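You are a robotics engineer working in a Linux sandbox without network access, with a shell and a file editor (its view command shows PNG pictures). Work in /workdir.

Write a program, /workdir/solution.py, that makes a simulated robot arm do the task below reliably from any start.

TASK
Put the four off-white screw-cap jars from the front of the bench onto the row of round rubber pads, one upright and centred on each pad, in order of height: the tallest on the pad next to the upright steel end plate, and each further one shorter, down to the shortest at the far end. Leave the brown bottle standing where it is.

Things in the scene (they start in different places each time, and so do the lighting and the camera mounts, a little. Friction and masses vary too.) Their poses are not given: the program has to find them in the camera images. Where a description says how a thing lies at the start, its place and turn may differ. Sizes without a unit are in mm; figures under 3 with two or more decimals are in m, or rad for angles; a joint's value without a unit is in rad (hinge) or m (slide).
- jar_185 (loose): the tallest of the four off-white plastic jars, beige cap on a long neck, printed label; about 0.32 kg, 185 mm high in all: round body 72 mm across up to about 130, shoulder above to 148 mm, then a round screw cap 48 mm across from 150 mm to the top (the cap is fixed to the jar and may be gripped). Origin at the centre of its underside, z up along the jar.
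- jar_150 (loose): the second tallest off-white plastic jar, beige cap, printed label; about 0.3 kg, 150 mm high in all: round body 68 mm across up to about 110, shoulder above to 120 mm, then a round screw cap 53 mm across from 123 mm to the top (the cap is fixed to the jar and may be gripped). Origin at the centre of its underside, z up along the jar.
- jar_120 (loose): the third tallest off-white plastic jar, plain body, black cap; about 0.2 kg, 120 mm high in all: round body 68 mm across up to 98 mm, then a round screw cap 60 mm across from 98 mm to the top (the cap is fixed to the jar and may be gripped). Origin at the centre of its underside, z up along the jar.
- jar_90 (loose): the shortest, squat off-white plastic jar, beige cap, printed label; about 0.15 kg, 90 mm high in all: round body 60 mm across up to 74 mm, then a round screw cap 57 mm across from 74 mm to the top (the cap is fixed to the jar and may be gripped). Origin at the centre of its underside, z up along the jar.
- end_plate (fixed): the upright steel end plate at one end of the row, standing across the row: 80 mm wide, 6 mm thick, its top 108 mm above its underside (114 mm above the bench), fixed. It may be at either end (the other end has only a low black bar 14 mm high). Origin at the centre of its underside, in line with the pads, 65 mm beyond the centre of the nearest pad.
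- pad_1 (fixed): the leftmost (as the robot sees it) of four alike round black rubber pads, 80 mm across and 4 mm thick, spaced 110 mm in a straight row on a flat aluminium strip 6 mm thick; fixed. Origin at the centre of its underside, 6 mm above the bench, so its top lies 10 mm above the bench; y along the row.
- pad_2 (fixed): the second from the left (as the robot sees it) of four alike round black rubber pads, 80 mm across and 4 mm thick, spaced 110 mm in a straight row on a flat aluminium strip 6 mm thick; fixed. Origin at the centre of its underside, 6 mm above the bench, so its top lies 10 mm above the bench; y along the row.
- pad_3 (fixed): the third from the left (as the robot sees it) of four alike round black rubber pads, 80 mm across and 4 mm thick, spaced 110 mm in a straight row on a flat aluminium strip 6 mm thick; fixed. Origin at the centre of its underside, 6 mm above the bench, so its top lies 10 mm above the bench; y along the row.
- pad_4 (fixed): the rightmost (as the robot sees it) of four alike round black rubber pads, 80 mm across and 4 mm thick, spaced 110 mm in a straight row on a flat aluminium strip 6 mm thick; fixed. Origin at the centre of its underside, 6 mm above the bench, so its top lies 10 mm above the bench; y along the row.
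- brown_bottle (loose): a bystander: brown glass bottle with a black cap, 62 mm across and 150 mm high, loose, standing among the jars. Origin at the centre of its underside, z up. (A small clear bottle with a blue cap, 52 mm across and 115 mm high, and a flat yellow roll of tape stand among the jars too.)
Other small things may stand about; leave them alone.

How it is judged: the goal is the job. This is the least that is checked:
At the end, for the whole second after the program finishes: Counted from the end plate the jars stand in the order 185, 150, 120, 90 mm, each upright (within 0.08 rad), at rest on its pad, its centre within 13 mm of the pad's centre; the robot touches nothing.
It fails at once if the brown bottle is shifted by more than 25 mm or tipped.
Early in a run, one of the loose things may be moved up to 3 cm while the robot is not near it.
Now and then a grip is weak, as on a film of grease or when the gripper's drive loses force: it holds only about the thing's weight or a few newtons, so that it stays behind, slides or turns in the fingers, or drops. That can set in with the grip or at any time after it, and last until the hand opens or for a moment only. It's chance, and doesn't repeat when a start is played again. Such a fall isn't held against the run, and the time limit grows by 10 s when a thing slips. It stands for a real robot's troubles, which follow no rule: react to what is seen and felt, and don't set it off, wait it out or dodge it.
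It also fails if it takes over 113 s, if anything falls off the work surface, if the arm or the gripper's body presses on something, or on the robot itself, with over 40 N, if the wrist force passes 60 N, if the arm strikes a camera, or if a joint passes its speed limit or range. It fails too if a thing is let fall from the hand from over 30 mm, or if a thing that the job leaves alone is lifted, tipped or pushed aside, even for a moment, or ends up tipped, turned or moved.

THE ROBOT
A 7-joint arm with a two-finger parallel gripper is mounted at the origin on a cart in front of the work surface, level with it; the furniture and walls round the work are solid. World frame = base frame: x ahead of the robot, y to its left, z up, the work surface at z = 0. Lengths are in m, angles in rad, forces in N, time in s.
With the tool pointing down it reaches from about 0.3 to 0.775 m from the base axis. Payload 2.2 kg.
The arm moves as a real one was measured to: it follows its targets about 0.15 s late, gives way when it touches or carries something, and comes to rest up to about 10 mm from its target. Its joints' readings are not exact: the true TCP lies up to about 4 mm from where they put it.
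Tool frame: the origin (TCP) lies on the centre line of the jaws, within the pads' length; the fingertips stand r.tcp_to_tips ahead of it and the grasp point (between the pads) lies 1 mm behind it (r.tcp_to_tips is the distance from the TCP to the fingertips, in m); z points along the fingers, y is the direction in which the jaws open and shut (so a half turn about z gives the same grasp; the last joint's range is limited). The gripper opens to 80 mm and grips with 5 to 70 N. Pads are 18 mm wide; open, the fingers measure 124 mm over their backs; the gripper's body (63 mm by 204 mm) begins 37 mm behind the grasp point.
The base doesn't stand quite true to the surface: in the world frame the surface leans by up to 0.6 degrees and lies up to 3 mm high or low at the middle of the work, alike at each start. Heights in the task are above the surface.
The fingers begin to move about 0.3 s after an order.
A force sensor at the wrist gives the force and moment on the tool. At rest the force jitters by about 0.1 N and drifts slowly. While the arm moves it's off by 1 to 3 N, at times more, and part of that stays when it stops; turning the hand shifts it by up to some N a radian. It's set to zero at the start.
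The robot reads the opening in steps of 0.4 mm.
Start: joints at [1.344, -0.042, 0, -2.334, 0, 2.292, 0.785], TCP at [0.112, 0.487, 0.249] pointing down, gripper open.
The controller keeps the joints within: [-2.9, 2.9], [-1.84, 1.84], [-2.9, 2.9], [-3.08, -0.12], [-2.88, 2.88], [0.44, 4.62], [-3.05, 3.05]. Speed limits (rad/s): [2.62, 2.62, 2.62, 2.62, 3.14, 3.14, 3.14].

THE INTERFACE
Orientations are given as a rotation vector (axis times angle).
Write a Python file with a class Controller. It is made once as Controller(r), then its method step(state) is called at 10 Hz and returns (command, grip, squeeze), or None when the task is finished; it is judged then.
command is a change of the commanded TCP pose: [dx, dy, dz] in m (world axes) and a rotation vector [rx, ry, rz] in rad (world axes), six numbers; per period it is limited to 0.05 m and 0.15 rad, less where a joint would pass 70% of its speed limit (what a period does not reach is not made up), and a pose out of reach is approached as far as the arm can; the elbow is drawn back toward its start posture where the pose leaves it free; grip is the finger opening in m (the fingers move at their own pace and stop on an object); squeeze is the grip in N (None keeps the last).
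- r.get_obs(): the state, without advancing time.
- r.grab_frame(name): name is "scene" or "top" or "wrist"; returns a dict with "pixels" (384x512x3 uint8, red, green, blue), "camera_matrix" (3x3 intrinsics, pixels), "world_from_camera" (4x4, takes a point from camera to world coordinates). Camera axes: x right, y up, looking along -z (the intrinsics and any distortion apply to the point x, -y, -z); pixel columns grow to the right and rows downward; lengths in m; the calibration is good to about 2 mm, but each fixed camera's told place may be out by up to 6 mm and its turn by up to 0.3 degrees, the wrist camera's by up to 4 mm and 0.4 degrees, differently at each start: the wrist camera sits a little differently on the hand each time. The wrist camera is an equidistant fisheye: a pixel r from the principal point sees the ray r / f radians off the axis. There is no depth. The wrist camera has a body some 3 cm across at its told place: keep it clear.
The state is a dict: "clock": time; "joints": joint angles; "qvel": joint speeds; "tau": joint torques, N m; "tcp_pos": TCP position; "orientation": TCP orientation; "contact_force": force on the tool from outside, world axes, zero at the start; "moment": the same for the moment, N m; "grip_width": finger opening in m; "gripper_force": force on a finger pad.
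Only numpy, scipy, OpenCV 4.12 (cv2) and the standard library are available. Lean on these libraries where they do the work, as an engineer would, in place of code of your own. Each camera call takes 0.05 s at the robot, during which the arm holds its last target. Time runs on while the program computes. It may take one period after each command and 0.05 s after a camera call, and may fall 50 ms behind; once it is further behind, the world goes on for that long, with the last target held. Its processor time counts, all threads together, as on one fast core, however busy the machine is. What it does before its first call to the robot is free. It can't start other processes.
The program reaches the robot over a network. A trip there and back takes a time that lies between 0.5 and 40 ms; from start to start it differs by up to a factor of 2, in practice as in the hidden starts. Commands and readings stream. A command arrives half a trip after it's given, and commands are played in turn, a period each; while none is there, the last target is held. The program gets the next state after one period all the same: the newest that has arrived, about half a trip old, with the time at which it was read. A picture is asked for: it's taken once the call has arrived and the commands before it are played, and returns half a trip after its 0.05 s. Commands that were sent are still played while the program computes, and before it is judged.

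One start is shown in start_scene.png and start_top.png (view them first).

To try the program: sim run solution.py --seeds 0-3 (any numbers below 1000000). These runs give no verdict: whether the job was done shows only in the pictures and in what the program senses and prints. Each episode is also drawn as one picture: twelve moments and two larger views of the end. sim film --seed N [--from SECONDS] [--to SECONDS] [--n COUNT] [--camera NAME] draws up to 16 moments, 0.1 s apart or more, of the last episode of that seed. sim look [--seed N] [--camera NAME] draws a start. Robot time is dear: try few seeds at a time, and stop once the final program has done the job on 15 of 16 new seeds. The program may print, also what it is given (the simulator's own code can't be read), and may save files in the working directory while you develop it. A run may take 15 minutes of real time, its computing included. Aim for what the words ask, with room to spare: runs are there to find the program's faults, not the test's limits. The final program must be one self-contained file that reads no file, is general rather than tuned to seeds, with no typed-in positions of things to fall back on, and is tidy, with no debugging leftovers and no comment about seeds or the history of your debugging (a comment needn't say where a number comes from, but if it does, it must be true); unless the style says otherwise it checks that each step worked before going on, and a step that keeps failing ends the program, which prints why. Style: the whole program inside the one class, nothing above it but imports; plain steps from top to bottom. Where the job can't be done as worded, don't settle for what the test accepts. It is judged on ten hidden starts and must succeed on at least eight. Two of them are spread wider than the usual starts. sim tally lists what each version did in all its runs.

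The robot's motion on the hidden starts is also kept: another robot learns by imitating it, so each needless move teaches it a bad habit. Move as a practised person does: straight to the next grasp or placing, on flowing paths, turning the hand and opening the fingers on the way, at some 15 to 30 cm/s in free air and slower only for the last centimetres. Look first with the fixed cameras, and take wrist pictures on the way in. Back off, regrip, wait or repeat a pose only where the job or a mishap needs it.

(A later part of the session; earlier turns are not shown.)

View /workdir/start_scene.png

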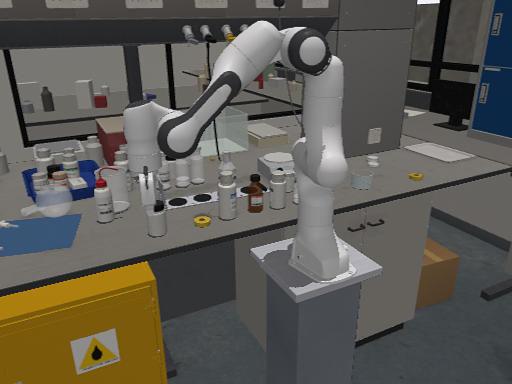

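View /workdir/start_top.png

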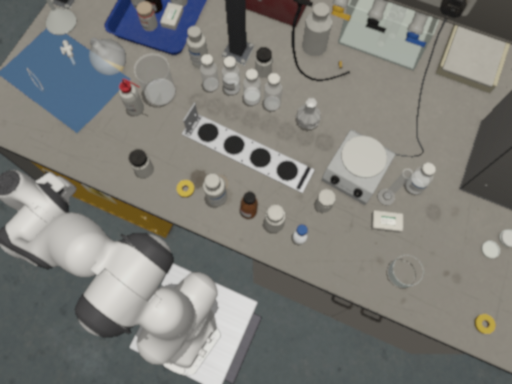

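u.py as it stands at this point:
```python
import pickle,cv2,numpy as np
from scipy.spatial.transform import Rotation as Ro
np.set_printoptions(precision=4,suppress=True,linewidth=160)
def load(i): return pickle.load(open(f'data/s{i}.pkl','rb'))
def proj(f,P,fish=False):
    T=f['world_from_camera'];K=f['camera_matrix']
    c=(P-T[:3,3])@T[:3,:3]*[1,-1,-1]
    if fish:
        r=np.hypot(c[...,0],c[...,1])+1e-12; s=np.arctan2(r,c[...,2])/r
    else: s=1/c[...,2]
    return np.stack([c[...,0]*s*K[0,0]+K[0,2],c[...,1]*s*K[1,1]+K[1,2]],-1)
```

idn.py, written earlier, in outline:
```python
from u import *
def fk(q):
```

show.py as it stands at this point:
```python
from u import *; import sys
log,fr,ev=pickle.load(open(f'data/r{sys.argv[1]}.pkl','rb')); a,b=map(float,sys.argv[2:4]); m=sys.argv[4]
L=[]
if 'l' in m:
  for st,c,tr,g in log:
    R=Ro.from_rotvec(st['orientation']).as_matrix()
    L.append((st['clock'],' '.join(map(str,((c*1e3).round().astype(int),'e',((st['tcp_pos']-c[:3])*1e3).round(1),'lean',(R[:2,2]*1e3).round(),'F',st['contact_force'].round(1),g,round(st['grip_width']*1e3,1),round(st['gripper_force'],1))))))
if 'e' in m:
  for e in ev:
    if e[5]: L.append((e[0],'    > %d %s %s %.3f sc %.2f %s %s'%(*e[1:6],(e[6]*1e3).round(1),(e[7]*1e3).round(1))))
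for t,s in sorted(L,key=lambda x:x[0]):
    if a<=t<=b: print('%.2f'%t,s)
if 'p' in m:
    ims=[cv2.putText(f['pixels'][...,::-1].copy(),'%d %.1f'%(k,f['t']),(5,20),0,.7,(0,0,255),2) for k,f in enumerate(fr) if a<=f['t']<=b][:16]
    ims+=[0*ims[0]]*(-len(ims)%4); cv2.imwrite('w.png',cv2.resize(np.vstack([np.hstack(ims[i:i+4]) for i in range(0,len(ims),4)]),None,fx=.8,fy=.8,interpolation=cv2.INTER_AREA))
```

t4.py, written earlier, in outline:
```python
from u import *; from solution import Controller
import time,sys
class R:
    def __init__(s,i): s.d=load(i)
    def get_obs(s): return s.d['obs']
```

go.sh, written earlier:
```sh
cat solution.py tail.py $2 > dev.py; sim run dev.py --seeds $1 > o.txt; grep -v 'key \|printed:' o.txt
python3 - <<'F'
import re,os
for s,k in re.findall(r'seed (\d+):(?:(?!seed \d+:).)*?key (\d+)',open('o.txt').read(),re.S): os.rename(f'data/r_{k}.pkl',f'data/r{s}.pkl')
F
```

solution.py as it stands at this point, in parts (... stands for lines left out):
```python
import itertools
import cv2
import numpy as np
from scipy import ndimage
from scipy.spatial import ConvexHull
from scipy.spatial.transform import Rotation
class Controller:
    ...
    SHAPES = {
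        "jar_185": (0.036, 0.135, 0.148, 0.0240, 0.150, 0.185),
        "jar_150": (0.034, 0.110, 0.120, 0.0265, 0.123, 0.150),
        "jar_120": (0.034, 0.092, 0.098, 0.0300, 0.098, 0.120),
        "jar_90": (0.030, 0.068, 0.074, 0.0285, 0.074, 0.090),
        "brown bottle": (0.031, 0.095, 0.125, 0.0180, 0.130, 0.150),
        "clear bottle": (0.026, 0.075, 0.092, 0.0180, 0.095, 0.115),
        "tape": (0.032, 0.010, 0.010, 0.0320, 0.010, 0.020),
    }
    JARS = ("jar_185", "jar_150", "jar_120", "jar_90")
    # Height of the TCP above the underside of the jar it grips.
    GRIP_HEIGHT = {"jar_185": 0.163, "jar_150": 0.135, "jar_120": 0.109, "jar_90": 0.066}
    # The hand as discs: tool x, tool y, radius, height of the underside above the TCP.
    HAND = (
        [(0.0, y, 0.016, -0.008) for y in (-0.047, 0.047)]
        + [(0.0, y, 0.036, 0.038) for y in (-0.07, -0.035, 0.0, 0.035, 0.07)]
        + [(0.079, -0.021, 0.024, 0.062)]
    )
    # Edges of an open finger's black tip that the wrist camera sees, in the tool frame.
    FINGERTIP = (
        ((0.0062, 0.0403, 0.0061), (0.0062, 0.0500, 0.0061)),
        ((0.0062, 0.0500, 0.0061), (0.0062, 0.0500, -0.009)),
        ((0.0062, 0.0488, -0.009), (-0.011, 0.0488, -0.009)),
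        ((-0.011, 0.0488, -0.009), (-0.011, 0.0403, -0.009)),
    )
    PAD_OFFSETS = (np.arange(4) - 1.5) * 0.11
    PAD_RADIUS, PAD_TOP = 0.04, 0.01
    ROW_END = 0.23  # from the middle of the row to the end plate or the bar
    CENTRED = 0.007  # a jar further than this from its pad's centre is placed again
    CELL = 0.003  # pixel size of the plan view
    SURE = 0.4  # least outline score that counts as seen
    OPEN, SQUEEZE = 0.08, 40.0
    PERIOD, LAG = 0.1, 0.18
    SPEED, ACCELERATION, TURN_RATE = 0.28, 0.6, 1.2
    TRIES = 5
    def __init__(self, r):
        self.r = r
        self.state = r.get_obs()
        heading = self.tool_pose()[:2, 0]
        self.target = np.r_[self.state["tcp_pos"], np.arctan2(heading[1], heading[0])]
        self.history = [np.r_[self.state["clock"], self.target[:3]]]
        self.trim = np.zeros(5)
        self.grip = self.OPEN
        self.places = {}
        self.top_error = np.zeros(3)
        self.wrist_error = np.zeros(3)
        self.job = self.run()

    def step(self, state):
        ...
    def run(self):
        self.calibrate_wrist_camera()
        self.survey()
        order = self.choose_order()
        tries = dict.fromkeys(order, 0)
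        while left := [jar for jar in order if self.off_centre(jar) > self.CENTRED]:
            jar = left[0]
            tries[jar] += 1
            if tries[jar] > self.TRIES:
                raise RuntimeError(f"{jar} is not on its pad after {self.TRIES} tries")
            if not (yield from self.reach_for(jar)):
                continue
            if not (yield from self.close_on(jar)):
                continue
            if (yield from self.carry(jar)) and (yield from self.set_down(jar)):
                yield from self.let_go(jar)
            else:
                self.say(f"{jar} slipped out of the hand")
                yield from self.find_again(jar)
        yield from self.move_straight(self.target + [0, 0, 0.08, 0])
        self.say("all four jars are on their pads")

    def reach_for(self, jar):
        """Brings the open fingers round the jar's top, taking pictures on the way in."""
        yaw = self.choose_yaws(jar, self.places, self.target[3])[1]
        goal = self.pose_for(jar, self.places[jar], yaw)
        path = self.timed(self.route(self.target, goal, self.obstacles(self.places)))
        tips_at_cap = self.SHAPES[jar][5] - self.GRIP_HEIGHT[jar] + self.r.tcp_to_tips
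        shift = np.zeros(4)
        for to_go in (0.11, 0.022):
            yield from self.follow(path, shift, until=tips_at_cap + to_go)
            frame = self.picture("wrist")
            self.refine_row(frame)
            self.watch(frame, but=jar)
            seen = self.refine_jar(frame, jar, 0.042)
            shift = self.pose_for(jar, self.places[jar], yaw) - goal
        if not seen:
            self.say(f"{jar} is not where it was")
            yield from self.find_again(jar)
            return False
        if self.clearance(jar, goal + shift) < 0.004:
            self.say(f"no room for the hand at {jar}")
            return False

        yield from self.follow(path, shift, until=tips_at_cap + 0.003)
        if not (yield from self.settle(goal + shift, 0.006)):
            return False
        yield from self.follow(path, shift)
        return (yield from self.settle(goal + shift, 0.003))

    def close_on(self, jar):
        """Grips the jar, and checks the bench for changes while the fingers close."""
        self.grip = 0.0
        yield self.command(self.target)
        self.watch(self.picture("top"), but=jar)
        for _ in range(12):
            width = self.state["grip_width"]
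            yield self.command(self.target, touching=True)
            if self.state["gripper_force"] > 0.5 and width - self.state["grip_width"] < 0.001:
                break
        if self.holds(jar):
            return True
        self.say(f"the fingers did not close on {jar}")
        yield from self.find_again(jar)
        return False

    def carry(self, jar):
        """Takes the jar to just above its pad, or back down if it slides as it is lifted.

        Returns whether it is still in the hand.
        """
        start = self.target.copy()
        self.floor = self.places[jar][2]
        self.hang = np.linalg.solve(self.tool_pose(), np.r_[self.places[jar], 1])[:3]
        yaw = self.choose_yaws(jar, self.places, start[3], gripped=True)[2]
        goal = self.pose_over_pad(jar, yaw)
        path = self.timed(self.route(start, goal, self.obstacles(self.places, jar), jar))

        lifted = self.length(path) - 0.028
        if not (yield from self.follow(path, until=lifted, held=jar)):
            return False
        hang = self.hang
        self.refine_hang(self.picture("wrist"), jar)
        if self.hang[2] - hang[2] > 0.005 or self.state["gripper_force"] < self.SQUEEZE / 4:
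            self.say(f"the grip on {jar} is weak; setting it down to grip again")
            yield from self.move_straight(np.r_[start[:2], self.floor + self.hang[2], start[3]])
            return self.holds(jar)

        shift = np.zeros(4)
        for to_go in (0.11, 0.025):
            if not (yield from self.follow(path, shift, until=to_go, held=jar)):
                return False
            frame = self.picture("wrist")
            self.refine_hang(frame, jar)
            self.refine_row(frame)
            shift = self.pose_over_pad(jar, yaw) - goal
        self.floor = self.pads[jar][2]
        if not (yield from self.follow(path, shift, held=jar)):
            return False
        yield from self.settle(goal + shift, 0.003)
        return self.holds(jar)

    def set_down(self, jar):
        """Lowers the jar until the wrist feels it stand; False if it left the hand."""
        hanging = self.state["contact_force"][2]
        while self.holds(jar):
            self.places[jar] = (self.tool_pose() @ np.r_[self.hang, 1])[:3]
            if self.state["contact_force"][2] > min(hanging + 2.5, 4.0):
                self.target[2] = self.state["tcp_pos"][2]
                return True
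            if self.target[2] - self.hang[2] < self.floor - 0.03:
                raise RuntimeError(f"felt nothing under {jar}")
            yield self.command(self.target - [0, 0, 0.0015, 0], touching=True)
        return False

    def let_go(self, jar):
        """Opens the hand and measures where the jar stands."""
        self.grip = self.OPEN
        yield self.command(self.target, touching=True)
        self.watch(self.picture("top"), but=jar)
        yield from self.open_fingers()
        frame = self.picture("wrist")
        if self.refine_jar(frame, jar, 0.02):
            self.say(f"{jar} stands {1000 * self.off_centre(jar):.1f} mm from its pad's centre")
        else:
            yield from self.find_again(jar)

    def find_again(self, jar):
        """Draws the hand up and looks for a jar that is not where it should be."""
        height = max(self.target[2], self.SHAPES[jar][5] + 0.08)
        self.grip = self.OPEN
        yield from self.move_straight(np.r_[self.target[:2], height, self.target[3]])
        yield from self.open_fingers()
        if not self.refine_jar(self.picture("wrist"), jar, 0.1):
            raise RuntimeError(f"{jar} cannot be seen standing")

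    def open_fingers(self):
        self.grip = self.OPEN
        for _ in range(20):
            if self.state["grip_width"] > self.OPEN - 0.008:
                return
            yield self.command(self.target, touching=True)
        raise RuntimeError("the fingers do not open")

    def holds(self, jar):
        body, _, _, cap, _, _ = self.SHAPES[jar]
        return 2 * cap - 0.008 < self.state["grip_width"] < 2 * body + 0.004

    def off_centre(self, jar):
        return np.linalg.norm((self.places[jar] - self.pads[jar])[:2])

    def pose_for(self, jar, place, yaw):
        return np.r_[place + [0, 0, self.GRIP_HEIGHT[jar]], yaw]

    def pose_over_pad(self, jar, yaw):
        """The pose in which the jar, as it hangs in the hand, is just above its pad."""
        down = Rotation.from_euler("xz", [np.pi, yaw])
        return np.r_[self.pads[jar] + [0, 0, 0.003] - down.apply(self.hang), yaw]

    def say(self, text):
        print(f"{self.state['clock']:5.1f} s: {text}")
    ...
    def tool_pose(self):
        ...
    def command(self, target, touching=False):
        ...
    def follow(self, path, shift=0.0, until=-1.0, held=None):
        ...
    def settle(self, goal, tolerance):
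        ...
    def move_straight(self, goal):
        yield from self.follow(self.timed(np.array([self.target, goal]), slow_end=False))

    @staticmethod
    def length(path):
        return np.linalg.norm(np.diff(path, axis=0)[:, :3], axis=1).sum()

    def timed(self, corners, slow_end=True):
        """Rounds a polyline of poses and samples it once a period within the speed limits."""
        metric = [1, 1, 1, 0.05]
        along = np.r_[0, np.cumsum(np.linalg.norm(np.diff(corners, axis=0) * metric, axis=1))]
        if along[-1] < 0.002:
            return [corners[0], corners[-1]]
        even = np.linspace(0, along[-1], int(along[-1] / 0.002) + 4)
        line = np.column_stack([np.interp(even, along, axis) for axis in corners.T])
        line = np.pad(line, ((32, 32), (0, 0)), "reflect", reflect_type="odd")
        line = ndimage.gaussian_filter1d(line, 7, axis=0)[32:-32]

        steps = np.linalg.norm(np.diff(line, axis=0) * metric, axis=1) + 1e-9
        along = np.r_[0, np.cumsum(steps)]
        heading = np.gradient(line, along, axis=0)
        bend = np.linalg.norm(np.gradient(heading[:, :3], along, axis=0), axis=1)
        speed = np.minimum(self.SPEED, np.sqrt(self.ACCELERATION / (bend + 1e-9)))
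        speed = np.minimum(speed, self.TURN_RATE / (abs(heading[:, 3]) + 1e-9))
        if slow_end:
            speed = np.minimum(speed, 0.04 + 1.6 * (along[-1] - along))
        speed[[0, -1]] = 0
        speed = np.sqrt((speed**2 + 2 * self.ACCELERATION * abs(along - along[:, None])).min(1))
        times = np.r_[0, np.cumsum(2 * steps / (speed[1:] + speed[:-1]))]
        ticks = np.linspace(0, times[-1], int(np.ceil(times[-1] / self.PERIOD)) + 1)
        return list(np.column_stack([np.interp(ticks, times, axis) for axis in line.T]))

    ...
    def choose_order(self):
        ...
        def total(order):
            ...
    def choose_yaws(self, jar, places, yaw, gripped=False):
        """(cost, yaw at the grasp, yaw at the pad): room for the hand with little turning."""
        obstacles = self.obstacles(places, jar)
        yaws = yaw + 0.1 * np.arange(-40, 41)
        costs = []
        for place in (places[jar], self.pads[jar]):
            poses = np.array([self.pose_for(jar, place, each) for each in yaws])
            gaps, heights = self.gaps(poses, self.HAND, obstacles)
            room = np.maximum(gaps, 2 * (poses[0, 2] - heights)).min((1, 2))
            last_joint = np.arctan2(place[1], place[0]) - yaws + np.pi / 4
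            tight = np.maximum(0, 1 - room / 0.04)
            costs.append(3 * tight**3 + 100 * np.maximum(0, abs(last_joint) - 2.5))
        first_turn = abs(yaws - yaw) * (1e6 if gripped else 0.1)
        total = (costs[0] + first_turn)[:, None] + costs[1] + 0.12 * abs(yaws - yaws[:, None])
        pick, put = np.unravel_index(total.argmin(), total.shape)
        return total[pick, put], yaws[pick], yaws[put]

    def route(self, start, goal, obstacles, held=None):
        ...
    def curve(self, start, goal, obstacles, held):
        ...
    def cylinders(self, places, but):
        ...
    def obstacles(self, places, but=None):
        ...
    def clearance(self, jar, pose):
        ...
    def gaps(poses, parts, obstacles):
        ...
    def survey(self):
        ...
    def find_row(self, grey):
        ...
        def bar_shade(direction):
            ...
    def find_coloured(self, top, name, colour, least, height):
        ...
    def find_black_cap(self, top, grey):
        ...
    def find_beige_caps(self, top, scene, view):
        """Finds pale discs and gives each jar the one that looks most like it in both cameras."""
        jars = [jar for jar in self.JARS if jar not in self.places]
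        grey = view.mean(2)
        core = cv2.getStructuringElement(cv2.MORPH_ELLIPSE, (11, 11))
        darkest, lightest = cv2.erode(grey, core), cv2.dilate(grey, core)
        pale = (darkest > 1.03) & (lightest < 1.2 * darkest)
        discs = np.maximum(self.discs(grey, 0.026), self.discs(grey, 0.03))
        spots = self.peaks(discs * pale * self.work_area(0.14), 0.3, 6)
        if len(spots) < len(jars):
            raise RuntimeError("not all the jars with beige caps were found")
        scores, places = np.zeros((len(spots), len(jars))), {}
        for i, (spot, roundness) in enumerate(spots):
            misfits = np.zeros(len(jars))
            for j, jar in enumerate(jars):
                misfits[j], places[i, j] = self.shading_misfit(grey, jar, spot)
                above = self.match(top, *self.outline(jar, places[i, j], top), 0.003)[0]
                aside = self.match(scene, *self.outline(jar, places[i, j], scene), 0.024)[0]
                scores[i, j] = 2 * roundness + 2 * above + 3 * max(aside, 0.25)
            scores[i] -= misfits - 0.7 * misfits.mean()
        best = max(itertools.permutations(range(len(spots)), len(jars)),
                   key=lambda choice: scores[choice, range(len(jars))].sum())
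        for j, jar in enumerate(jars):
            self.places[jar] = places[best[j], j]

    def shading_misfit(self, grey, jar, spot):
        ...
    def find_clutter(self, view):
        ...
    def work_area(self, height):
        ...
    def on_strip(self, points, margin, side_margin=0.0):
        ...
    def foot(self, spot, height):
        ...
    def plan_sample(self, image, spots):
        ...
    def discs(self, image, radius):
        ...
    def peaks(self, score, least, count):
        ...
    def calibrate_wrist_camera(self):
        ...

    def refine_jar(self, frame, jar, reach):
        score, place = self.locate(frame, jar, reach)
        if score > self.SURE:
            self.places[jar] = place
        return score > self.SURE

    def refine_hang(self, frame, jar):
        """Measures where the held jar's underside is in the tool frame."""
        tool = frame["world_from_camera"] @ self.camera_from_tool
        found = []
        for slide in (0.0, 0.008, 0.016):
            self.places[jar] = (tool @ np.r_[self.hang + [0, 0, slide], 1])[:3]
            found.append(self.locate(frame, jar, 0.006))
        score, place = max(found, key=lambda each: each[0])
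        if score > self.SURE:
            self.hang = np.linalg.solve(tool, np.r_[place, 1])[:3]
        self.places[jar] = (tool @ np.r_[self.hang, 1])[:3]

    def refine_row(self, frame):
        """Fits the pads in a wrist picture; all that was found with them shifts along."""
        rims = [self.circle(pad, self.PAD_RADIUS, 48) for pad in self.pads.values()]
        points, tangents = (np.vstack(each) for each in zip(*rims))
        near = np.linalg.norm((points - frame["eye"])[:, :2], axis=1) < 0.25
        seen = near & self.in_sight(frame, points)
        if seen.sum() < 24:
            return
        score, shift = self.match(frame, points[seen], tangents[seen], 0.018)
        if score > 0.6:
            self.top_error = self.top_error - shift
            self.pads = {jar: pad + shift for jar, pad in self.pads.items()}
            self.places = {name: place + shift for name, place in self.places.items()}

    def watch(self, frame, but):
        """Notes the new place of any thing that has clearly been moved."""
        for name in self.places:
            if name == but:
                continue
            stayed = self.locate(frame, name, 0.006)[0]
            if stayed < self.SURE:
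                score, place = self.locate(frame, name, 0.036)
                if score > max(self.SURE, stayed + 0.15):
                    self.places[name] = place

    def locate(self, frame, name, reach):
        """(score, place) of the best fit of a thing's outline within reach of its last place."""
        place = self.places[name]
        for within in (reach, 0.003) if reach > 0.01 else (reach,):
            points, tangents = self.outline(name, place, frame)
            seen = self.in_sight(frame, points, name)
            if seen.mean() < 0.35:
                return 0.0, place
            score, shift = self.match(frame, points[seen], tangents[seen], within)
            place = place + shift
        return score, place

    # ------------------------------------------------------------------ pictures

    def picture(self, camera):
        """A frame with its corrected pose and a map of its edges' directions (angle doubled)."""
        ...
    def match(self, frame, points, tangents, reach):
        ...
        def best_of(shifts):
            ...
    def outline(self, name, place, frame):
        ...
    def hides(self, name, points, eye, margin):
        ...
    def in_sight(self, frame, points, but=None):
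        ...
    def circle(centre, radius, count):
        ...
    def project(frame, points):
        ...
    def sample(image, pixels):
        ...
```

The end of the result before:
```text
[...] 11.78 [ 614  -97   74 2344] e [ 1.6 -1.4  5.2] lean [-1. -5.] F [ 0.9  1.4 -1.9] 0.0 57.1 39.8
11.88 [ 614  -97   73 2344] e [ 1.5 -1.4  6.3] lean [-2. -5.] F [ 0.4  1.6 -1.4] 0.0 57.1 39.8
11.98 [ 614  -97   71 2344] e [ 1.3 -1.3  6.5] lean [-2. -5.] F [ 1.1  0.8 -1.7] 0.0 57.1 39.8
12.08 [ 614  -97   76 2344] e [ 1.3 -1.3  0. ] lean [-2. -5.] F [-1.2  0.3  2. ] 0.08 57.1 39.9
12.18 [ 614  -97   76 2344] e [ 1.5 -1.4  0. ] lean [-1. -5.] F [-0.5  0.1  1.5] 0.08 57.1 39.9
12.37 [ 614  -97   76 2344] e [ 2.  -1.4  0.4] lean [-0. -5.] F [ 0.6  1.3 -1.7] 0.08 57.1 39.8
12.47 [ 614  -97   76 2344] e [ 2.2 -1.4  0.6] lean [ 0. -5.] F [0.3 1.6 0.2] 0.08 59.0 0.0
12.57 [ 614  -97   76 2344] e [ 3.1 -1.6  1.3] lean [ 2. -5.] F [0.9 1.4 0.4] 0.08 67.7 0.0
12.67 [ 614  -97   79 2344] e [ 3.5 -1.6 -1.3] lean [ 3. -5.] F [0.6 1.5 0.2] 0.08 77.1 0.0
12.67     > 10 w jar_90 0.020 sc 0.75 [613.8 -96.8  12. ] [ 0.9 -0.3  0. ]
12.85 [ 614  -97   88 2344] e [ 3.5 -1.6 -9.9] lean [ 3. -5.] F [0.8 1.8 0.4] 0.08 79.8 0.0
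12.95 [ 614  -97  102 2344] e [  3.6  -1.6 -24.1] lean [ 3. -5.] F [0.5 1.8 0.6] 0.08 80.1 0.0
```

```bash
cd /workdir; cat > sur.py <<'E'
from u import *; from idn import fk
Q0=np.array([1.344,-.042,0,-2.334,0,2.292,.785])
class Arm:
    def __init__(s,x):
        e=np.exp(x); s.f=np.array([.6,1.2,.6,1.2,.9,.7,.3])*e[:7]
        s.Kq=np.diag([40,30,50,25,35,25,10.])*e[7]; s.Kx=np.diag([750*e[8]]*3+[15*e[9]]*3)
        s.Dq=np.diag([4,6,5,5,3,2,1.])*e[10]; s.Dx=np.diag([37*e[11]]*3+[2*e[12]]*3)
        s.m=5*e[13]; s.ng=.05*e[14]; s.dl=.04*e[15]
        s.q=Q0.copy();s.v=np.zeros(7);s.qc=Q0.copy();p,R,_=fk(Q0);s.p=p;s.R=Ro.from_matrix(R);s.t=0;s.H=[(-1,Q0)];s.load=0
    def cmd(s,d):
        s.p=s.p+d[:3];s.R=Ro.from_rotvec(d[3:])*s.R;old=s.qc;q=old+s.ng*(Q0-old)*0
        J=fk(q)[2];q=q+s.ng*(np.eye(7)-np.linalg.pinv(J)@J)@((Q0-q)*[0,0,2,0,0,0,0])
        for _ in range(2):
            p,R,J=fk(q);q=q+np.linalg.pinv(J)@np.r_[s.p-p,(s.R*Ro.from_matrix(R).inv()).as_rotvec()]
        s.qc=q;s.H=s.H[-6:]+[(max(s.t,s.H[-1][0])+1e-6,old),(s.t+.1,q)]
    def run(s,t):
        n=max(1,round((t-s.t)/.02));h=(t-s.t)/n;J=fk(s.q)[2]
        K=s.Kq+J.T@s.Kx@J;D=s.Dq+J.T@s.Dx@J;M=np.diag([.3,.5,.3,.2,.1,.1,.08])+s.m*J[:3].T@J[:3]
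        T=[a for a,_ in s.H];Q=np.array([b for _,b in s.H])
        for i in range(n):
            s.t+=h;k=np.interp(s.t-s.dl,T,range(len(T)));a=min(int(k),len(T)-2);qc=Q[a]+(k-a)*(Q[a+1]-Q[a])
            A=M/h+D+K*h;b=M@s.v/h+K@(qc-s.q)-J[2]*s.load;v=abs(s.v)+.02
            for _ in range(6): v=np.linalg.solve(A+np.diag(s.f/(abs(v)+3e-4)),b)
            s.v=v;s.q=s.q+h*v
        return fk(s.q)[:2]
def resid(x):
    out=[]
    for name,n in(('fly',170),('r1',62),('r0',36)):
        log=LOG[name][:n];a=Arm(x);last=np.r_[log[0][0]['tcp_pos'],1.344];lt=np.zeros(5);a.t=log[1][0]['clock']-.1
        for l,nx in zip(log,log[1:]):
            c=l[1];tr=l[2] if len(l)>2 else lt;d=np.r_[c[:3]-last[:3],0,0,c[3]-last[3]];d[:5]+=tr-lt;last,lt=c,tr
            st=nx[0]
            if st['clock']-a.t>.13: a.run(st['clock']-.1)
            a.cmd(d);p,R=a.run(st['clock'])
            out.append(np.r_[p-st['tcp_pos'],.2*(Ro.from_matrix(R)*Ro.from_rotvec(st['orientation']).inv()).as_rotvec()]*1e3)
    return np.r_[np.ravel(out),x*3]
if __name__=='__main__':
    from scipy.optimize import least_squares
    LOG={n:pickle.load(open(f'data/{n}.pkl','rb'))[0] for n in('fly','r0','r1')}
    print(resid(np.zeros(16))[:-16].reshape(-1,6).std(0))
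    r=least_squares(resid,np.zeros(16)+.01,diff_step=None,max_nfev=14);print(np.exp(r.x),r.fun[:-16].reshape(-1,6).std(0));np.save('data/x.npy',r.x)
E
export OMP_NUM_THREADS=1 OPENBLAS_NUM_THREADS=1; time python3 sur.py; python3 show.py 1 5 13 p; python3 - <<'E'
import pickle
for s in (0,1): print(sorted({round(l[0]['grip_width']*1e3,1) for l in pickle.load(open(f'data/r{s}.pkl','rb'))[0] if l[0]['gripper_force']>30}))
E
```

View /workdir/w.png

```text
[5.15   6.6542 2.8198 1.4466 1.6217 4.    ]
[0.8265 0.9901 1.531  0.7881 1.8659 2.3614 1.9283 1.6531 0.708  0.8157 1.2645 0.271  0.6767 0.648  0.9585 3.0859] [1.1174 1.6224 0.9201 0.5086 0.5584 0.7727]
[47.6, 48.0, 51.8, 57.8, 58.6]
[48.0, 51.8, 52.2, 57.1, 58.6]

real	1m10.669s
user	1m10.114s
sys	0m0.112s
```

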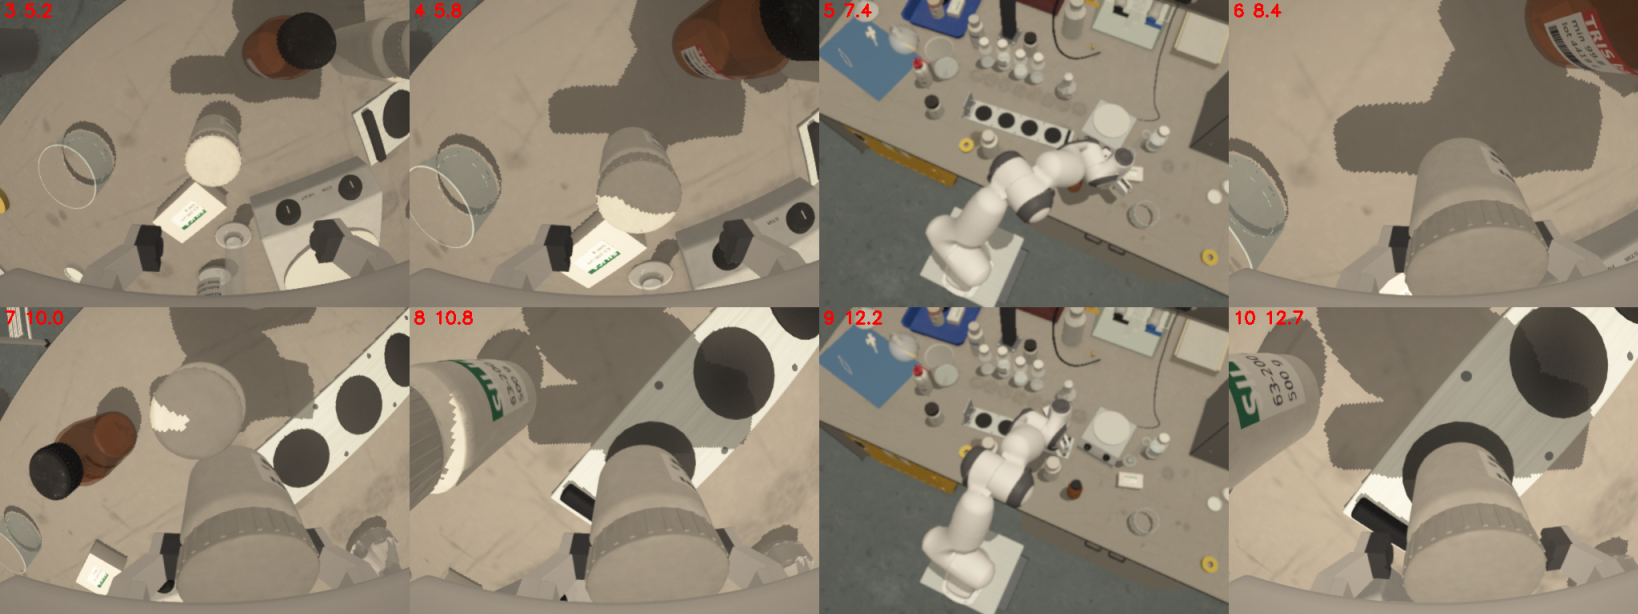

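```bash
cd /workdir; cat > tune.py <<'E'
from u import *; from sur import Arm; from idn import fk; from t4 import R; from solution import Controller
from multiprocessing import Pool
X=np.load('data/x.npy');EP=[]
for i in range(5):
    c=Controller(R(i));c.calibrate_wrist_camera();c.survey();cur=c.target;pl=dict(c.places);ps=[]
    for j in c.choose_order():
        _,p,y=c.choose_yaws(j,pl,cur[3]);s=c.pose_for(j,pl[j],p);g=c.pose_for(j,c.pads[j],y)
        ps+=[(c.timed(c.route(cur,s,c.obstacles(pl))),0),(c.timed(c.route(s,g,c.obstacles(pl,j),j)),c.GRIP_HEIGHT[j])];pl[j]=c.pads[j];cur=g
    EP.append(ps)
N=Arm(X)
def ev(cfg):
    ff,dl,gp,gl,leak=cfg;res=[];rng=np.random.default_rng(0)
    for ps in EP:
        a=Arm(X+rng.normal(0,.15,16));H=[ps[0][0][0]]*3;tr=np.zeros(6);I=np.zeros(6);s=np.zeros(7);p,Rm,_=fk(a.q)
        for path,h in ps:
            a.load=h*20;P=np.array(path);dense=np.vstack([np.linspace(u,v,12) for u,v in zip(P,P[1:])])[:,:3];dev=0;E=[]
            for k,t in enumerate(path[1:]+[path[-1]]*6):
                due=(.8*H[-3]+.2*H[-2])[:3];e=due-p;ah=H[-1][:3]-due;e[:2]-=Rm[:2,2]*h;e-=ah*(e@ah)/(ah@ah+.008**2)
                if k<len(path)+1: I=I*(1-leak*np.linalg.norm(ah)/.05)+np.r_[gp*e,gl*np.cross(Rm[:,2],[0,0,-1])]
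                d=np.r_[(t-H[-1])[:3],0,0,(t-H[-1])[3]];J=fk(a.q)[2];Ji=np.linalg.pinv(J)
                dq=Ji@d+.1*(a.v-Ji@J@a.v);s=np.clip(s+dq/dl,-1,1)
                new=I+ff*J@np.linalg.solve(N.Kq+J.T@N.Kx@J,N.f*s+J[2]*a.load)
                a.cmd(d+new-tr);tr=new;H.append(t);p,Rm=a.run(a.t+.1);b=p+np.r_[Rm[:2,2]*h,0]
                dev=max(dev,np.linalg.norm(dense-b,axis=1).min());E.append([np.linalg.norm((b-P[-1,:3])[:2]),np.linalg.norm(Rm[:2,2]),abs(p[2]-P[-1,2])])
            res.append([dev,E[-10][0],E[-5][0],E[-5][1],E[-1][2]])
    r=np.array(res)*1e3
    return cfg,r[::2].mean(0).round(1),r[::2].max(0).round(1),r[1::2].mean(0).round(1),r[1::2].max(0).round(1)
print(N.f,np.diag(N.Kq),np.diag(N.Kx))
for o in Pool(4).map(ev,[(0,1,0,0,0),(0,1,.2,.2,0),(0,1,.3,.4,0),(0,1,.3,.4,.5),(0,1,.35,.1,.3),(1,.004,0,0,0),(1,.004,.15,.15,0),(1,.004,.2,.2,.5),(1,.004,.3,.3,.5),(.8,.004,.25,.25,.5),(.8,.01,.25,.25,.5),(.8,.002,.25,.25,.5)]): print(*o)
E
export OMP_NUM_THREADS=1 OPENBLAS_NUM_THREADS=1; python3 tune.py
```

```text
[0.4959 1.1881 0.9186 0.9458 1.6793 1.653  0.5785] [66.1248 49.5936 82.656  41.328  57.8592 41.328  16.5312] [531.0162 531.0162 531.0162  12.2351  12.2351  12.2351]
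(0, 1, 0, 0, 0) [ 9.2  4.   3.1 18.9  3.7] [15.5  8.1  6.  24.8  4.7] [10.4  4.9  7.  17.4  1.1] [15.5  9.   9.7 26.4  2.5]
(0, 1, 0.2, 0.2, 0) [12.   4.8  2.9  8.4  2.4] [14.8  7.8  7.4 23.5  7.2] [14.2  7.2  4.2 28.1  1.7] [18.2 17.5  7.5 37.5  3.4]
(0, 1, 0.3, 0.4, 0) [11.6  6.   3.  11.3  2.5] [16.9 14.3  7.4 33.8  8.4] [15.1  9.6  4.5 15.4  1.9] [23.  23.4 11.3 45.2  5.6]
(0, 1, 0.3, 0.4, 0.5) [9.  3.5 1.6 5.8 1.6] [11.4  6.2  4.6 10.4  3.9] [11.8  4.4  3.3 17.3  1.1] [18.7  8.7  6.9 27.4  2.3]
(0, 1, 0.35, 0.1, 0.3) [8.8 3.  1.7 8.9 1.6] [12.2  5.4  3.3 16.2  3.3] [13.   3.3  3.1 17.2  1.3] [20.9  7.   8.  26.5  2.1]
(1, 0.004, 0, 0, 0) [ 7.4  2.3  1.6 17.5  0.6] [14.8  6.6  3.4 48.7  1.7] [ 9.8  3.8  2.9 18.5  0.4] [16.   7.9  7.  46.2  1.2]
(1, 0.004, 0.15, 0.15, 0) [7.5 3.7 2.4 5.9 2. ] [11.2  5.4  5.4 15.9  6.2] [9.1 4.1 2.9 6.2 3.8] [13.8  9.6  5.2 14.1  6.8]
(1, 0.004, 0.2, 0.2, 0.5) [6.9 2.5 1.1 6.8 1.1] [12.8  4.2  2.8 18.   2.9] [9.1 2.9 1.6 9.2 1.3] [14.   6.6  2.9 22.7  3.6]
(1, 0.004, 0.3, 0.3, 0.5) [7.1 2.7 1.4 5.2 1.3] [12.3  5.5  3.4 11.8  3.1] [9.  2.9 2.  6.9 1.4] [13.3  6.2  4.6 16.9  5.7]
(0.8, 0.004, 0.25, 0.25, 0.5) [6.7 2.6 1.2 5.2 1. ] [12.1  4.1  3.6 12.7  3. ] [8.9 3.  1.2 7.7 1.1] [14.1  6.4  2.5 16.7  3.6]
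(0.8, 0.01, 0.25, 0.25, 0.5) [6.9 2.6 1.2 6.3 1. ] [11.1  4.4  3.6 14.5  3.4] [8.9 2.9 1.7 7.4 1.2] [13.8  6.8  4.1 17.8  3.5]
(0.8, 0.002, 0.25, 0.25, 0.5) [6.6 2.5 1.2 5.1 1. ] [12.2  3.9  3.5 12.4  3. ] [8.9 3.  1.1 7.8 1.1] [14.5  5.9  2.4 17.5  3.4]
```

```bash
cd /workdir; cat > ed.py <<'E'
import re
s=open('solution.py').read()
def fn(name,new):
    global s
    m=re.search(r'^    def %s\(.*?(?=^    (?:def |@|# ---)|\Z)'%name,s,re.S|re.M); assert m,name
    s=s[:m.start()]+(new.strip('\n')+'\n\n' if new else '')+s[m.end():]
def rep(a,b):
    global s
    assert s.count(a)==1,(s.count(a),a); s=s.replace(a,b)
def save(): open('solution.py','w').write(s.rstrip()+'\n')
E
python3 - <<'E'
from ed import *
rep('''    PAD_OFFSETS =''','''    # The arm's links: modified Denavit-Hartenberg a, d and quarter turns of twist.
    LINKS = ((0, 0.333, 0), (0, 0, -1), (0, 0.316, 1), (0.0825, 0, 1), (-0.0825, 0.384, -1),
             (0, 0, 1), (0.088, 0, 1))
    # Friction and stiffness of the arm, fitted to its recorded motion.
    JOINT_FRICTION = np.array([0.5, 1.2, 0.9, 0.95, 1.7, 1.65, 0.6])
    JOINT_STIFFNESS = np.diag([66, 50, 83, 41, 58, 41, 17])
    TOOL_STIFFNESS = np.diag([530, 530, 530, 12, 12, 12])
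    PAD_OFFSETS =''')
rep('''    # The hand as discs''','''    WEIGHT = {"jar_185": 3.1, "jar_150": 2.9, "jar_120": 2.0, "jar_90": 1.5}
    # The hand as discs''')
rep('''        self.trim = np.zeros(5)
''','''        self.trim = np.zeros(6)  # commanded pose less target pose
        self.drift = np.zeros(6)  # the part of the trim that comes from feedback
        self.turning = np.zeros(7)  # which way each joint last turned, -1 to 1
        self.load = 0.0
        self.hang = np.zeros(3)  # the held jar's place in the tool frame
''')
rep('''        self.top_error = np.zeros(3)
''','''        self.refined = set()  # things whose place the wrist camera has measured
        self.top_error = np.zeros(3)
''')
fn('reach_for','''
    def reach_for(self, jar):
        """Brings the open fingers round the jar's top, taking pictures on the way in."""
        _, _, _, cap, _, height = self.SHAPES[jar]
        depth = height - self.GRIP_HEIGHT[jar] + self.r.tcp_to_tips
        goal = self.pose_for(jar, self.places[jar], self.target[3])
        if np.linalg.norm(goal - self.target) < 0.018:
            yield from self.move_straight(goal)
            return (yield from self.line_up(goal, 0.004))

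        yaw = self.choose_yaws(jar, self.places, self.target[3])[1]
        goal = self.pose_for(jar, self.places[jar], yaw)
        path = self.timed(self.route(self.target, goal, self.obstacles(self.places)))
        shift, seen = np.zeros(4), False
        for to_go, needed in ((0.09, True), (0.04, False), (0.004, True)):
            if needed or not seen:
                yield from self.follow(path, shift, until=depth + to_go)
                frame = self.picture("wrist")
                self.refine_row(frame)
                self.watch(frame, but=jar)
                seen = self.refine_jar(frame, jar, 0.042)
                shift = self.pose_for(jar, self.places[jar], yaw) - goal
        if not seen:
            self.say(f"{jar} is not where it was")
            yield from self.find_again(jar)
            return False
        if self.room(goal + shift, self.cylinders(self.places, jar)) < 0.003:
            self.say(f"no room for the hand at {jar}")
            return False
        if not (yield from self.line_up(goal + shift, self.OPEN / 2 - cap - 0.004)):
            return False
        if not (yield from self.follow(path, shift, until=0.003, check=self.unhindered)):
            self.say(f"the fingers met something at {jar}")
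            yield from self.find_again(jar)
            return False
        if not (yield from self.line_up(goal + shift, 0.004)):
            return False
        self.grip = 0.0
        return (yield from self.follow(path, shift))
''')
fn('close_on','''
    def close_on(self, jar):
        """Grips the jar, and checks the bench for changes while the fingers close."""
        self.grip = 0.0
        yield self.command(self.target)
        self.watch(self.picture("top"), but=jar)
        for _ in range(12):
            width = self.state["grip_width"]
            yield self.command(self.target, touching=True)
            force, closing = self.state["gripper_force"], width - self.state["grip_width"]
            if force > self.SQUEEZE / 2 or (force > 0.5 and closing < 0.001):
                break
        if not self.holds(jar):
            self.say(f"the fingers did not close on {jar}")
            yield from self.find_again(jar)
            return False
        self.grasp_pose = self.tool_pose()
        self.hang = np.linalg.solve(self.grasp_pose, np.r_[self.places[jar], 1])[:3]
        self.load = self.WEIGHT[jar]
        return True
''')
fn('carry','''
    def carry(self, jar):
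        """Takes the jar to just above its pad, or back down if it slides as it is lifted.

        Returns whether it is still in the hand.
        """
        def held():
            return self.holds(jar)

        start, hang = self.target.copy(), self.hang
        yaw = self.choose_yaws(jar, self.places, start[3], gripped=True)[2]
        goal = self.pose_over_pad(jar, yaw)
        path = self.timed(self.route(start, goal, self.obstacles(self.places, jar), jar), lift=True)
        if not (yield from self.follow(path, until=self.length(path) - 0.034, check=held)):
            return False
        frame = self.picture("wrist")
        self.refine_hang(frame, jar)
        if self.hang[2] - hang[2] > 0.006 or self.state["gripper_force"] < self.SQUEEZE / 4:
            self.say(f"the grip on {jar} is weak; setting it down to grip again")
            yield from self.move_straight(start + [0, 0, self.hang[2] - hang[2] + 0.004, 0])
            return held()

        self.refine_row(frame)
        shift = self.pose_over_pad(jar, yaw) - goal
        if not (yield from self.follow(path, shift, until=0.03, check=held)):
            return False
        frame = self.picture("wrist")
        self.refine_hang(frame, jar)
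        self.refine_row(frame)
        shift = self.pose_over_pad(jar, yaw) - goal
        if (yield from self.follow(path, shift, check=lambda: held() and self.unhindered())):
            yield from self.line_up(self.pads[jar], 0.004)
        return held()
''')
fn('set_down','''
    def set_down(self, jar):
        """Lowers the jar until the wrist feels it stand; False if it left the hand."""
        hanging = self.state["contact_force"][2]
        for _ in range(20):
            if not self.holds(jar):
                return False
            if self.state["contact_force"][2] > min(hanging + 2.5, 4.0):
                return True
            yield self.command(self.target - [0, 0, 0.002, 0], touching=True)
        raise RuntimeError(f"felt nothing under {jar}")
''')
fn('let_go','''
    def let_go(self, jar):
        """Relaxes the arm, opens the hand and measures where the jar stands."""
        self.grip = self.OPEN
        self.drift, self.turning, self.load = np.zeros(6), np.zeros(7), 0.0
        yield self.command(np.r_[self.state["tcp_pos"], self.target[3]], touching=True)
        self.watch(self.picture("top"), but=jar)
        yield from self.open_fingers()
        frame = self.picture("wrist")
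        self.refine_row(frame)
        if not self.refine_jar(frame, jar, 0.02):
            yield from self.find_again(jar)
        self.say(f"{jar} stands {1000 * self.off_centre(jar):.1f} mm from its pad's centre")
''')
fn('find_again','''
    def find_again(self, jar):
        """Opens the hand and looks from above for a jar that is not where it should be."""
        yield from self.open_fingers()
        self.places[jar] = np.r_[self.places[jar][:2], 0.004]
        above = np.r_[self.places[jar] + [0, 0, self.SHAPES[jar][5] + 0.07], self.target[3]]
        corners = self.route(self.target, above, self.obstacles(self.places))[:-1]
        corners[1:, 2] = np.maximum(corners[1:, 2], above[2])
        yield from self.follow(self.timed(corners))
        if not self.refine_jar(self.picture("wrist"), jar, 0.1):
            raise RuntimeError(f"{jar} cannot be seen standing")
''')
rep('''        self.grip = self.OPEN
        for _ in range(20):''','''        self.grip, self.load, self.hang = self.OPEN, 0.0, np.zeros(3)
        for _ in range(20):''')
fn('holds','''
    def holds(self, jar):
        """Whether the fingers stand at the jar's width; a carried jar's place follows the hand."""
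        body, _, _, cap, _, _ = self.SHAPES[jar]
        held = 2 * cap - 0.008 < self.state["grip_width"] < 2 * body + 0.004
        if held and self.load:
            self.places[jar] = self.working_point()
        return held

    def unhindered(self):
        return self.state["contact_force"][2] < 6
''')
rep("[0, 0, 0.003] - down","[0, 0, 0.004] - down")
fn('command','''
    def working_point(self):
        """The underside of the held jar, or the TCP if the hand is empty."""
        return (self.tool_pose() @ np.r_[self.hang, 1])[:3]

    def jacobian(self):
        turn, origin, columns = np.eye(3), np.zeros(3), []
        for (a, d, twist), angle in zip(self.LINKS, self.state["joints"]):
            origin = origin + a * turn[:, 0]
            turn = turn @ Rotation.from_euler("XZ", [twist * np.pi / 2, angle]).as_matrix()
            origin = origin + d * turn[:, 2]
            columns.append(np.r_[np.cross(turn[:, 2], self.state["tcp_pos"] - origin), turn[:, 2]])
        return np.transpose(columns)

    def command(self, target, touching=False):
        """One period's order, trimmed for friction, load and (in free air) the error seen."""
        if np.linalg.norm(self.state["contact_force"]) > 35:
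            raise RuntimeError("the hand ran into something")
        now, last = self.state["clock"], self.target[:3]
        change = np.r_[target[:3] - last, 0, 0, target[3] - self.target[3]]
        jacobian = self.jacobian()
        inverse = np.linalg.pinv(jacobian)
        elbow_swing = (np.eye(7) - inverse @ jacobian) @ self.state["qvel"] * self.PERIOD
        self.turning = np.clip(self.turning + (inverse @ change + elbow_swing) / 0.005, -1, 1)
        if not touching:
            times, *axes = np.transpose(self.history)
            due = np.array([np.interp(now - self.LAG, times, axis) for axis in axes])
            ahead, pointing = last - due, self.tool_pose()[:3, 2]
            error = due - self.state["tcp_pos"] - self.hang[2] * (pointing - [0, 0, -1])
            error -= ahead * (error @ ahead) / (ahead @ ahead + 0.008**2)
            fading = max(0.3, 1 - 10 * np.linalg.norm(ahead))
            drift = fading * self.drift + 0.25 * np.r_[error, np.cross(pointing, [0, 0, -1])]
            limit = np.repeat([0.012, 0.05], 3)
            self.drift = np.clip(drift, -limit, limit)
        torque = 0.8 * (self.JOINT_FRICTION * self.turning + jacobian[2] * self.load)
        stiffness = self.JOINT_STIFFNESS + jacobian.T @ self.TOOL_STIFFNESS @ jacobian
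        trim = self.drift + jacobian @ np.linalg.solve(stiffness, torque)
        change += trim - self.trim
        self.history = self.history[-10:] + [np.r_[max(now, self.history[-1][0]), last],
                                             np.r_[now + self.PERIOD, target[:3]]]
        self.target, self.trim = np.array(target), trim
        return change, self.grip, self.SQUEEZE
''')
fn('follow','''
    def follow(self, path, shift=0.0, until=-1.0, check=None):
        """Plays and uses up a path until this far from its end, easing over to path + shift.

        The path's first pose is the one last played. Returns False as soon as the check fails.
        """
        while len(path) > 1 and self.length(path[1:]) > until:
            offset = self.target - path.pop(0)
            wanted = shift - offset
            offset += wanted * min(1.0, 0.006 / (np.linalg.norm(wanted) + 1e-9))
            yield self.command(path[0] + offset)
            if check and not check():
                return False
        return True
''')
fn('settle','''
    def line_up(self, goal, tolerance):
        """Keeps this height until the working point is over the goal, if it is not yet."""
        for _ in range(15):
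            if np.linalg.norm(goal[:2] - self.working_point()[:2]) < tolerance:
                return True
            if not self.unhindered():
                break
            down = Rotation.from_euler("xz", [np.pi, self.target[3]])
            nudge = np.clip((goal[:3] - down.apply(self.hang) - self.target[:3])[:2], -0.006, 0.006)
            yield self.command(self.target + np.r_[nudge, 0, 0])
        self.say("the hand does not come into line with its goal")
        return False
''')
rep("np.array([self.target, goal]), slow_end=False))","np.array([self.target, goal])))")
rep("corners, slow_end=True","corners, lift=False")
rep('''        if slow_end:
            speed = np.minimum(speed, 0.04 + 1.6 * (along[-1] - along))
''','''        if heading[-1, 2] < -0.5:
            speed = np.minimum(speed, 0.04 + 1.8 * (along[-1] - along))
        if lift:
            speed = np.minimum(speed, 0.06 + 1.8 * along)
''')
rep('''        obstacles = self.obstacles(places, jar)
        yaws =''','''        things = self.cylinders(places, jar)
        yaws =''')
rep('''            gaps, heights = self.gaps(poses, self.HAND, obstacles)
            room = np.maximum(gaps, 2 * (poses[0, 2] - heights)).min((1, 2))
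''','''            tight = np.maximum(0, 1 - self.room(poses, things) / 0.036)
            cluttered = np.maximum(0, 1 - self.room(poses, self.clutter) / 0.04)
''')
rep('''            tight = np.maximum(0, 1 - room / 0.04)
            costs.append(3 * tight**3 +''','''            costs.append(8 * tight**3 + cluttered**2 +''')
fn('clearance','''
    def room(self, poses, obstacles):
        """The hand's least distance from the obstacles; headroom, being surer, counts double."""
        gaps, heights = self.gaps(poses, self.HAND, obstacles)
        return np.maximum(gaps, 2 * (poses[..., 2, None, None] - heights)).min((-2, -1), initial=1)
''')
rep('''            self.places[jar] = place
        return''','''            self.places[jar] = place
            self.refined.add(jar)
        return''')
fn('refine_hang','''
    def refine_hang(self, frame, jar):
        """Measures how the jar hangs, viewed from the pose of the grasp, where it was upright."""
        pose = self.grasp_pose @ np.linalg.inv(self.camera_from_tool)
        at_grasp = dict(frame, world_from_camera=pose, eye=pose[:3, 3])
        found = []
        for slide in (0.0, 0.008, 0.016):
            self.places[jar] = (self.grasp_pose @ np.r_[self.hang + [0, 0, slide], 1])[:3]
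            found.append(self.locate(at_grasp, jar, 0.006))
        score, place = max(found, key=lambda each: each[0])
        if score > self.SURE:
            self.hang = np.linalg.solve(self.grasp_pose, np.r_[place, 1])[:3]
        tool = frame["world_from_camera"] @ self.camera_from_tool
        self.places[jar] = (tool @ np.r_[self.hang, 1])[:3]
''')
rep('''all that was found with them shifts along."""''','''what was placed by them shifts along."""''')
rep('''            self.top_error = self.top_error - shift
            self.pads = {jar: pad + shift for jar, pad in self.pads.items()}
            self.places = {name: place + shift for name, place in self.places.items()}
''','''            for name in self.places:
                if name not in self.refined or self.on_pad(name):
                    self.places[name] = self.places[name] + shift
            self.pads = {jar: pad + shift for jar, pad in self.pads.items()}
            self.top_error = self.top_error - shift
''')
fn('watch','''
    def watch(self, frame, but):
        """Refines the places of the other things in view and notes any that has been moved."""
        for name, last in self.places.items():
            if name == but:
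                continue
            score, place = self.locate(frame, name, 0.008)
            if score < 0.6:
                wide_score, wide_place = self.locate(frame, name, 0.036)
                if wide_score > score + 0.08:
                    score, place = wide_score, wide_place
            moved = np.linalg.norm((place - last)[:2])
            if score < self.SURE + 0.08:
                continue
            if frame["wrist"] and not self.on_pad(name):
                self.places[name] = place
                self.refined.add(name)
            elif moved > (0.009 if self.top_error.any() or name not in self.refined else 0.018):
                self.say(f"{name} has moved by {1000 * moved:.0f} mm")
                self.places[name] = place
                self.refined.discard(name)
''')
rep("if self.off_centre(jar) > self.CENTRED]","if not self.on_pad(jar)]")
rep('''    def off_centre(''','''    def on_pad(self, name):
        return name in self.JARS and self.off_centre(name) <= self.CENTRED

    def off_centre(''')
save()
E
sh go.sh 0-5
```

```text
seed 0: ran (33.03 s, 0.85 s of it while the program computed)
  peaks (forces smoothed over 0.04 s; joint_speed as a share of its limit): {'wrist_N': 5.61, 'joint_speed': 0.4}
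      4.1 s: tape has moved by 9 mm
      4.1 s: jar_150 has moved by 18 mm
      8.1 s: jar_185 stands 3.7 mm from its pad's centre
     11.2 s: clear bottle has moved by 39 mm
     16.1 s: jar_150 stands 6.2 mm from its pad's centre
     19.9 s: clear bottle has moved by 40 mm
     19.9 s: jar_120 has moved by 45 mm
     23.1 s: jar_120 has moved by 45 mm
     23.5 s: jar_90 stands 2.8 mm from its pad's centre
     30.3 s: brown bottle has moved by 11 mm
     30.8 s: jar_120 stands 0.8 mm from its pad's centre
     31.7 s: all four jars are on their pads
seed 1: ran (40.4 s, 0.99 s of it while the program computed)
  peaks (forces smoothed over 0.04 s; joint_speed as a share of its limit): {'wrist_N': 20.4, 'joint_speed': 0.45}
      6.6 s: jar_185 has moved by 19 mm
      6.6 s: jar_150 has moved by 39 mm
      7.4 s: the grip on jar_90 is weak; setting it down to grip again
      7.8 s: jar_90 slipped out of the hand
     16.8 s: jar_150 has moved by 29 mm
     17.3 s: jar_90 stands 1.4 mm from its pad's centre
     20.4 s: brown bottle has moved by 10 mm
     24.4 s: jar_150 stands 4.5 mm from its pad's centre
     26.9 s: clear bottle has moved by 16 mm
     30.5 s: jar_185 stands 0.2 mm from its pad's centre
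     33.3 s: tape has moved by 13 mm
     38.2 s: jar_120 stands 2.1 mm from its pad's centre
     39.1 s: all four jars are on their pads
seed 2: ran (37.7 s, 0.79 s of it while the program computed)
  peaks (forces smoothed over 0.04 s; joint_speed as a share of its limit): {'wrist_N': 4.75, 'joint_speed': 0.37}
      4.2 s: tape has moved by 11 mm
      4.2 s: jar_120 has moved by 26 mm
      8.1 s: jar_185 stands 2.3 mm from its pad's centre
     15.7 s: jar_150 stands 7.7 mm from its pad's centre
     19.6 s: jar_150 stands 2.7 mm from its pad's centre
     23.4 s: brown bottle has moved by 11 mm
     27.5 s: jar_120 stands 0.2 mm from its pad's centre
     35.5 s: jar_90 stands 1.3 mm from its pad's centre
     36.4 s: all four jars are on their pads
seed 3: ran (33.37 s, 0.83 s of it while the program computed)
  peaks (forces smoothed over 0.04 s; joint_speed as a share of its limit): {'wrist_N': 5.76, 'joint_speed': 0.4}
      7.1 s: jar_185 has moved by 19 mm
      7.5 s: jar_120 stands 3.2 mm from its pad's centre
     10.3 s: brown bottle has moved by 12 mm
     10.3 s: tape has moved by 63 mm
     14.3 s: jar_185 stands 5.6 mm from its pad's centre
     17.6 s: brown bottle has moved by 36 mm
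     17.6 s: tape has moved by 63 mm
     22.1 s: brown bottle has moved by 35 mm
     22.6 s: jar_90 stands 2.3 mm from its pad's centre
     31.2 s: jar_150 stands 1.2 mm from its pad's centre
     32.0 s: all four jars are on their pads
seed 4: ran (38.73 s, 0.9 s of it while the program computed)
  peaks (forces smoothed over 0.04 s; joint_speed as a share of its limit): {'wrist_N': 8.73, 'joint_speed': 0.42}
      5.3 s: the grip on jar_185 is weak; setting it down to grip again
      7.5 s: jar_185 stands 297.3 mm from its pad's centre
     11.7 s: tape has moved by 27 mm
     12.3 s: jar_185 stands 4.0 mm from its pad's centre
     15.2 s: clear bottle has moved by 12 mm
     19.0 s: jar_120 stands 2.3 mm from its pad's centre
     22.2 s: tape has moved by 23 mm
     26.4 s: jar_150 stands 2.3 mm from its pad's centre
     36.0 s: brown bottle has moved by 11 mm
     36.5 s: jar_90 stands 1.2 mm from its pad's centre
     37.4 s: all four jars are on their pads
seed 5: ran (37.12 s, 0.73 s of it while the program computed)
  peaks (forces smoothed over 0.04 s; joint_speed as a share of its limit): {'wrist_N': 8.5, 'joint_speed': 0.4}
      4.9 s: jar_150 has moved by 25 mm
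      9.1 s: jar_90 stands 0.8 mm from its pad's centre
     15.5 s: jar_120 stands 1.3 mm from its pad's centre
     19.3 s: the grip on jar_185 is weak; setting it down to grip again
     20.9 s: jar_185 stands 388.7 mm from its pad's centre
     26.3 s: jar_185 stands 4.0 mm from its pad's centre
     34.9 s: jar_150 stands 0.5 mm from its pad's centre
     35.8 s: all four jars are on their pads
seed 0 drawn, picture: /workdir/pics/film_49_0.png
seed 1 drawn, picture: /workdir/pics/film_49_1.png
seed 2 drawn, picture: /workdir/pics/film_49_2.png
seed 3 drawn, picture: /workdir/pics/film_49_3.png
seed 4 drawn, picture: /workdir/pics/film_49_4.png
seed 5 drawn, picture: /workdir/pics/film_49_5.png
6 run
```

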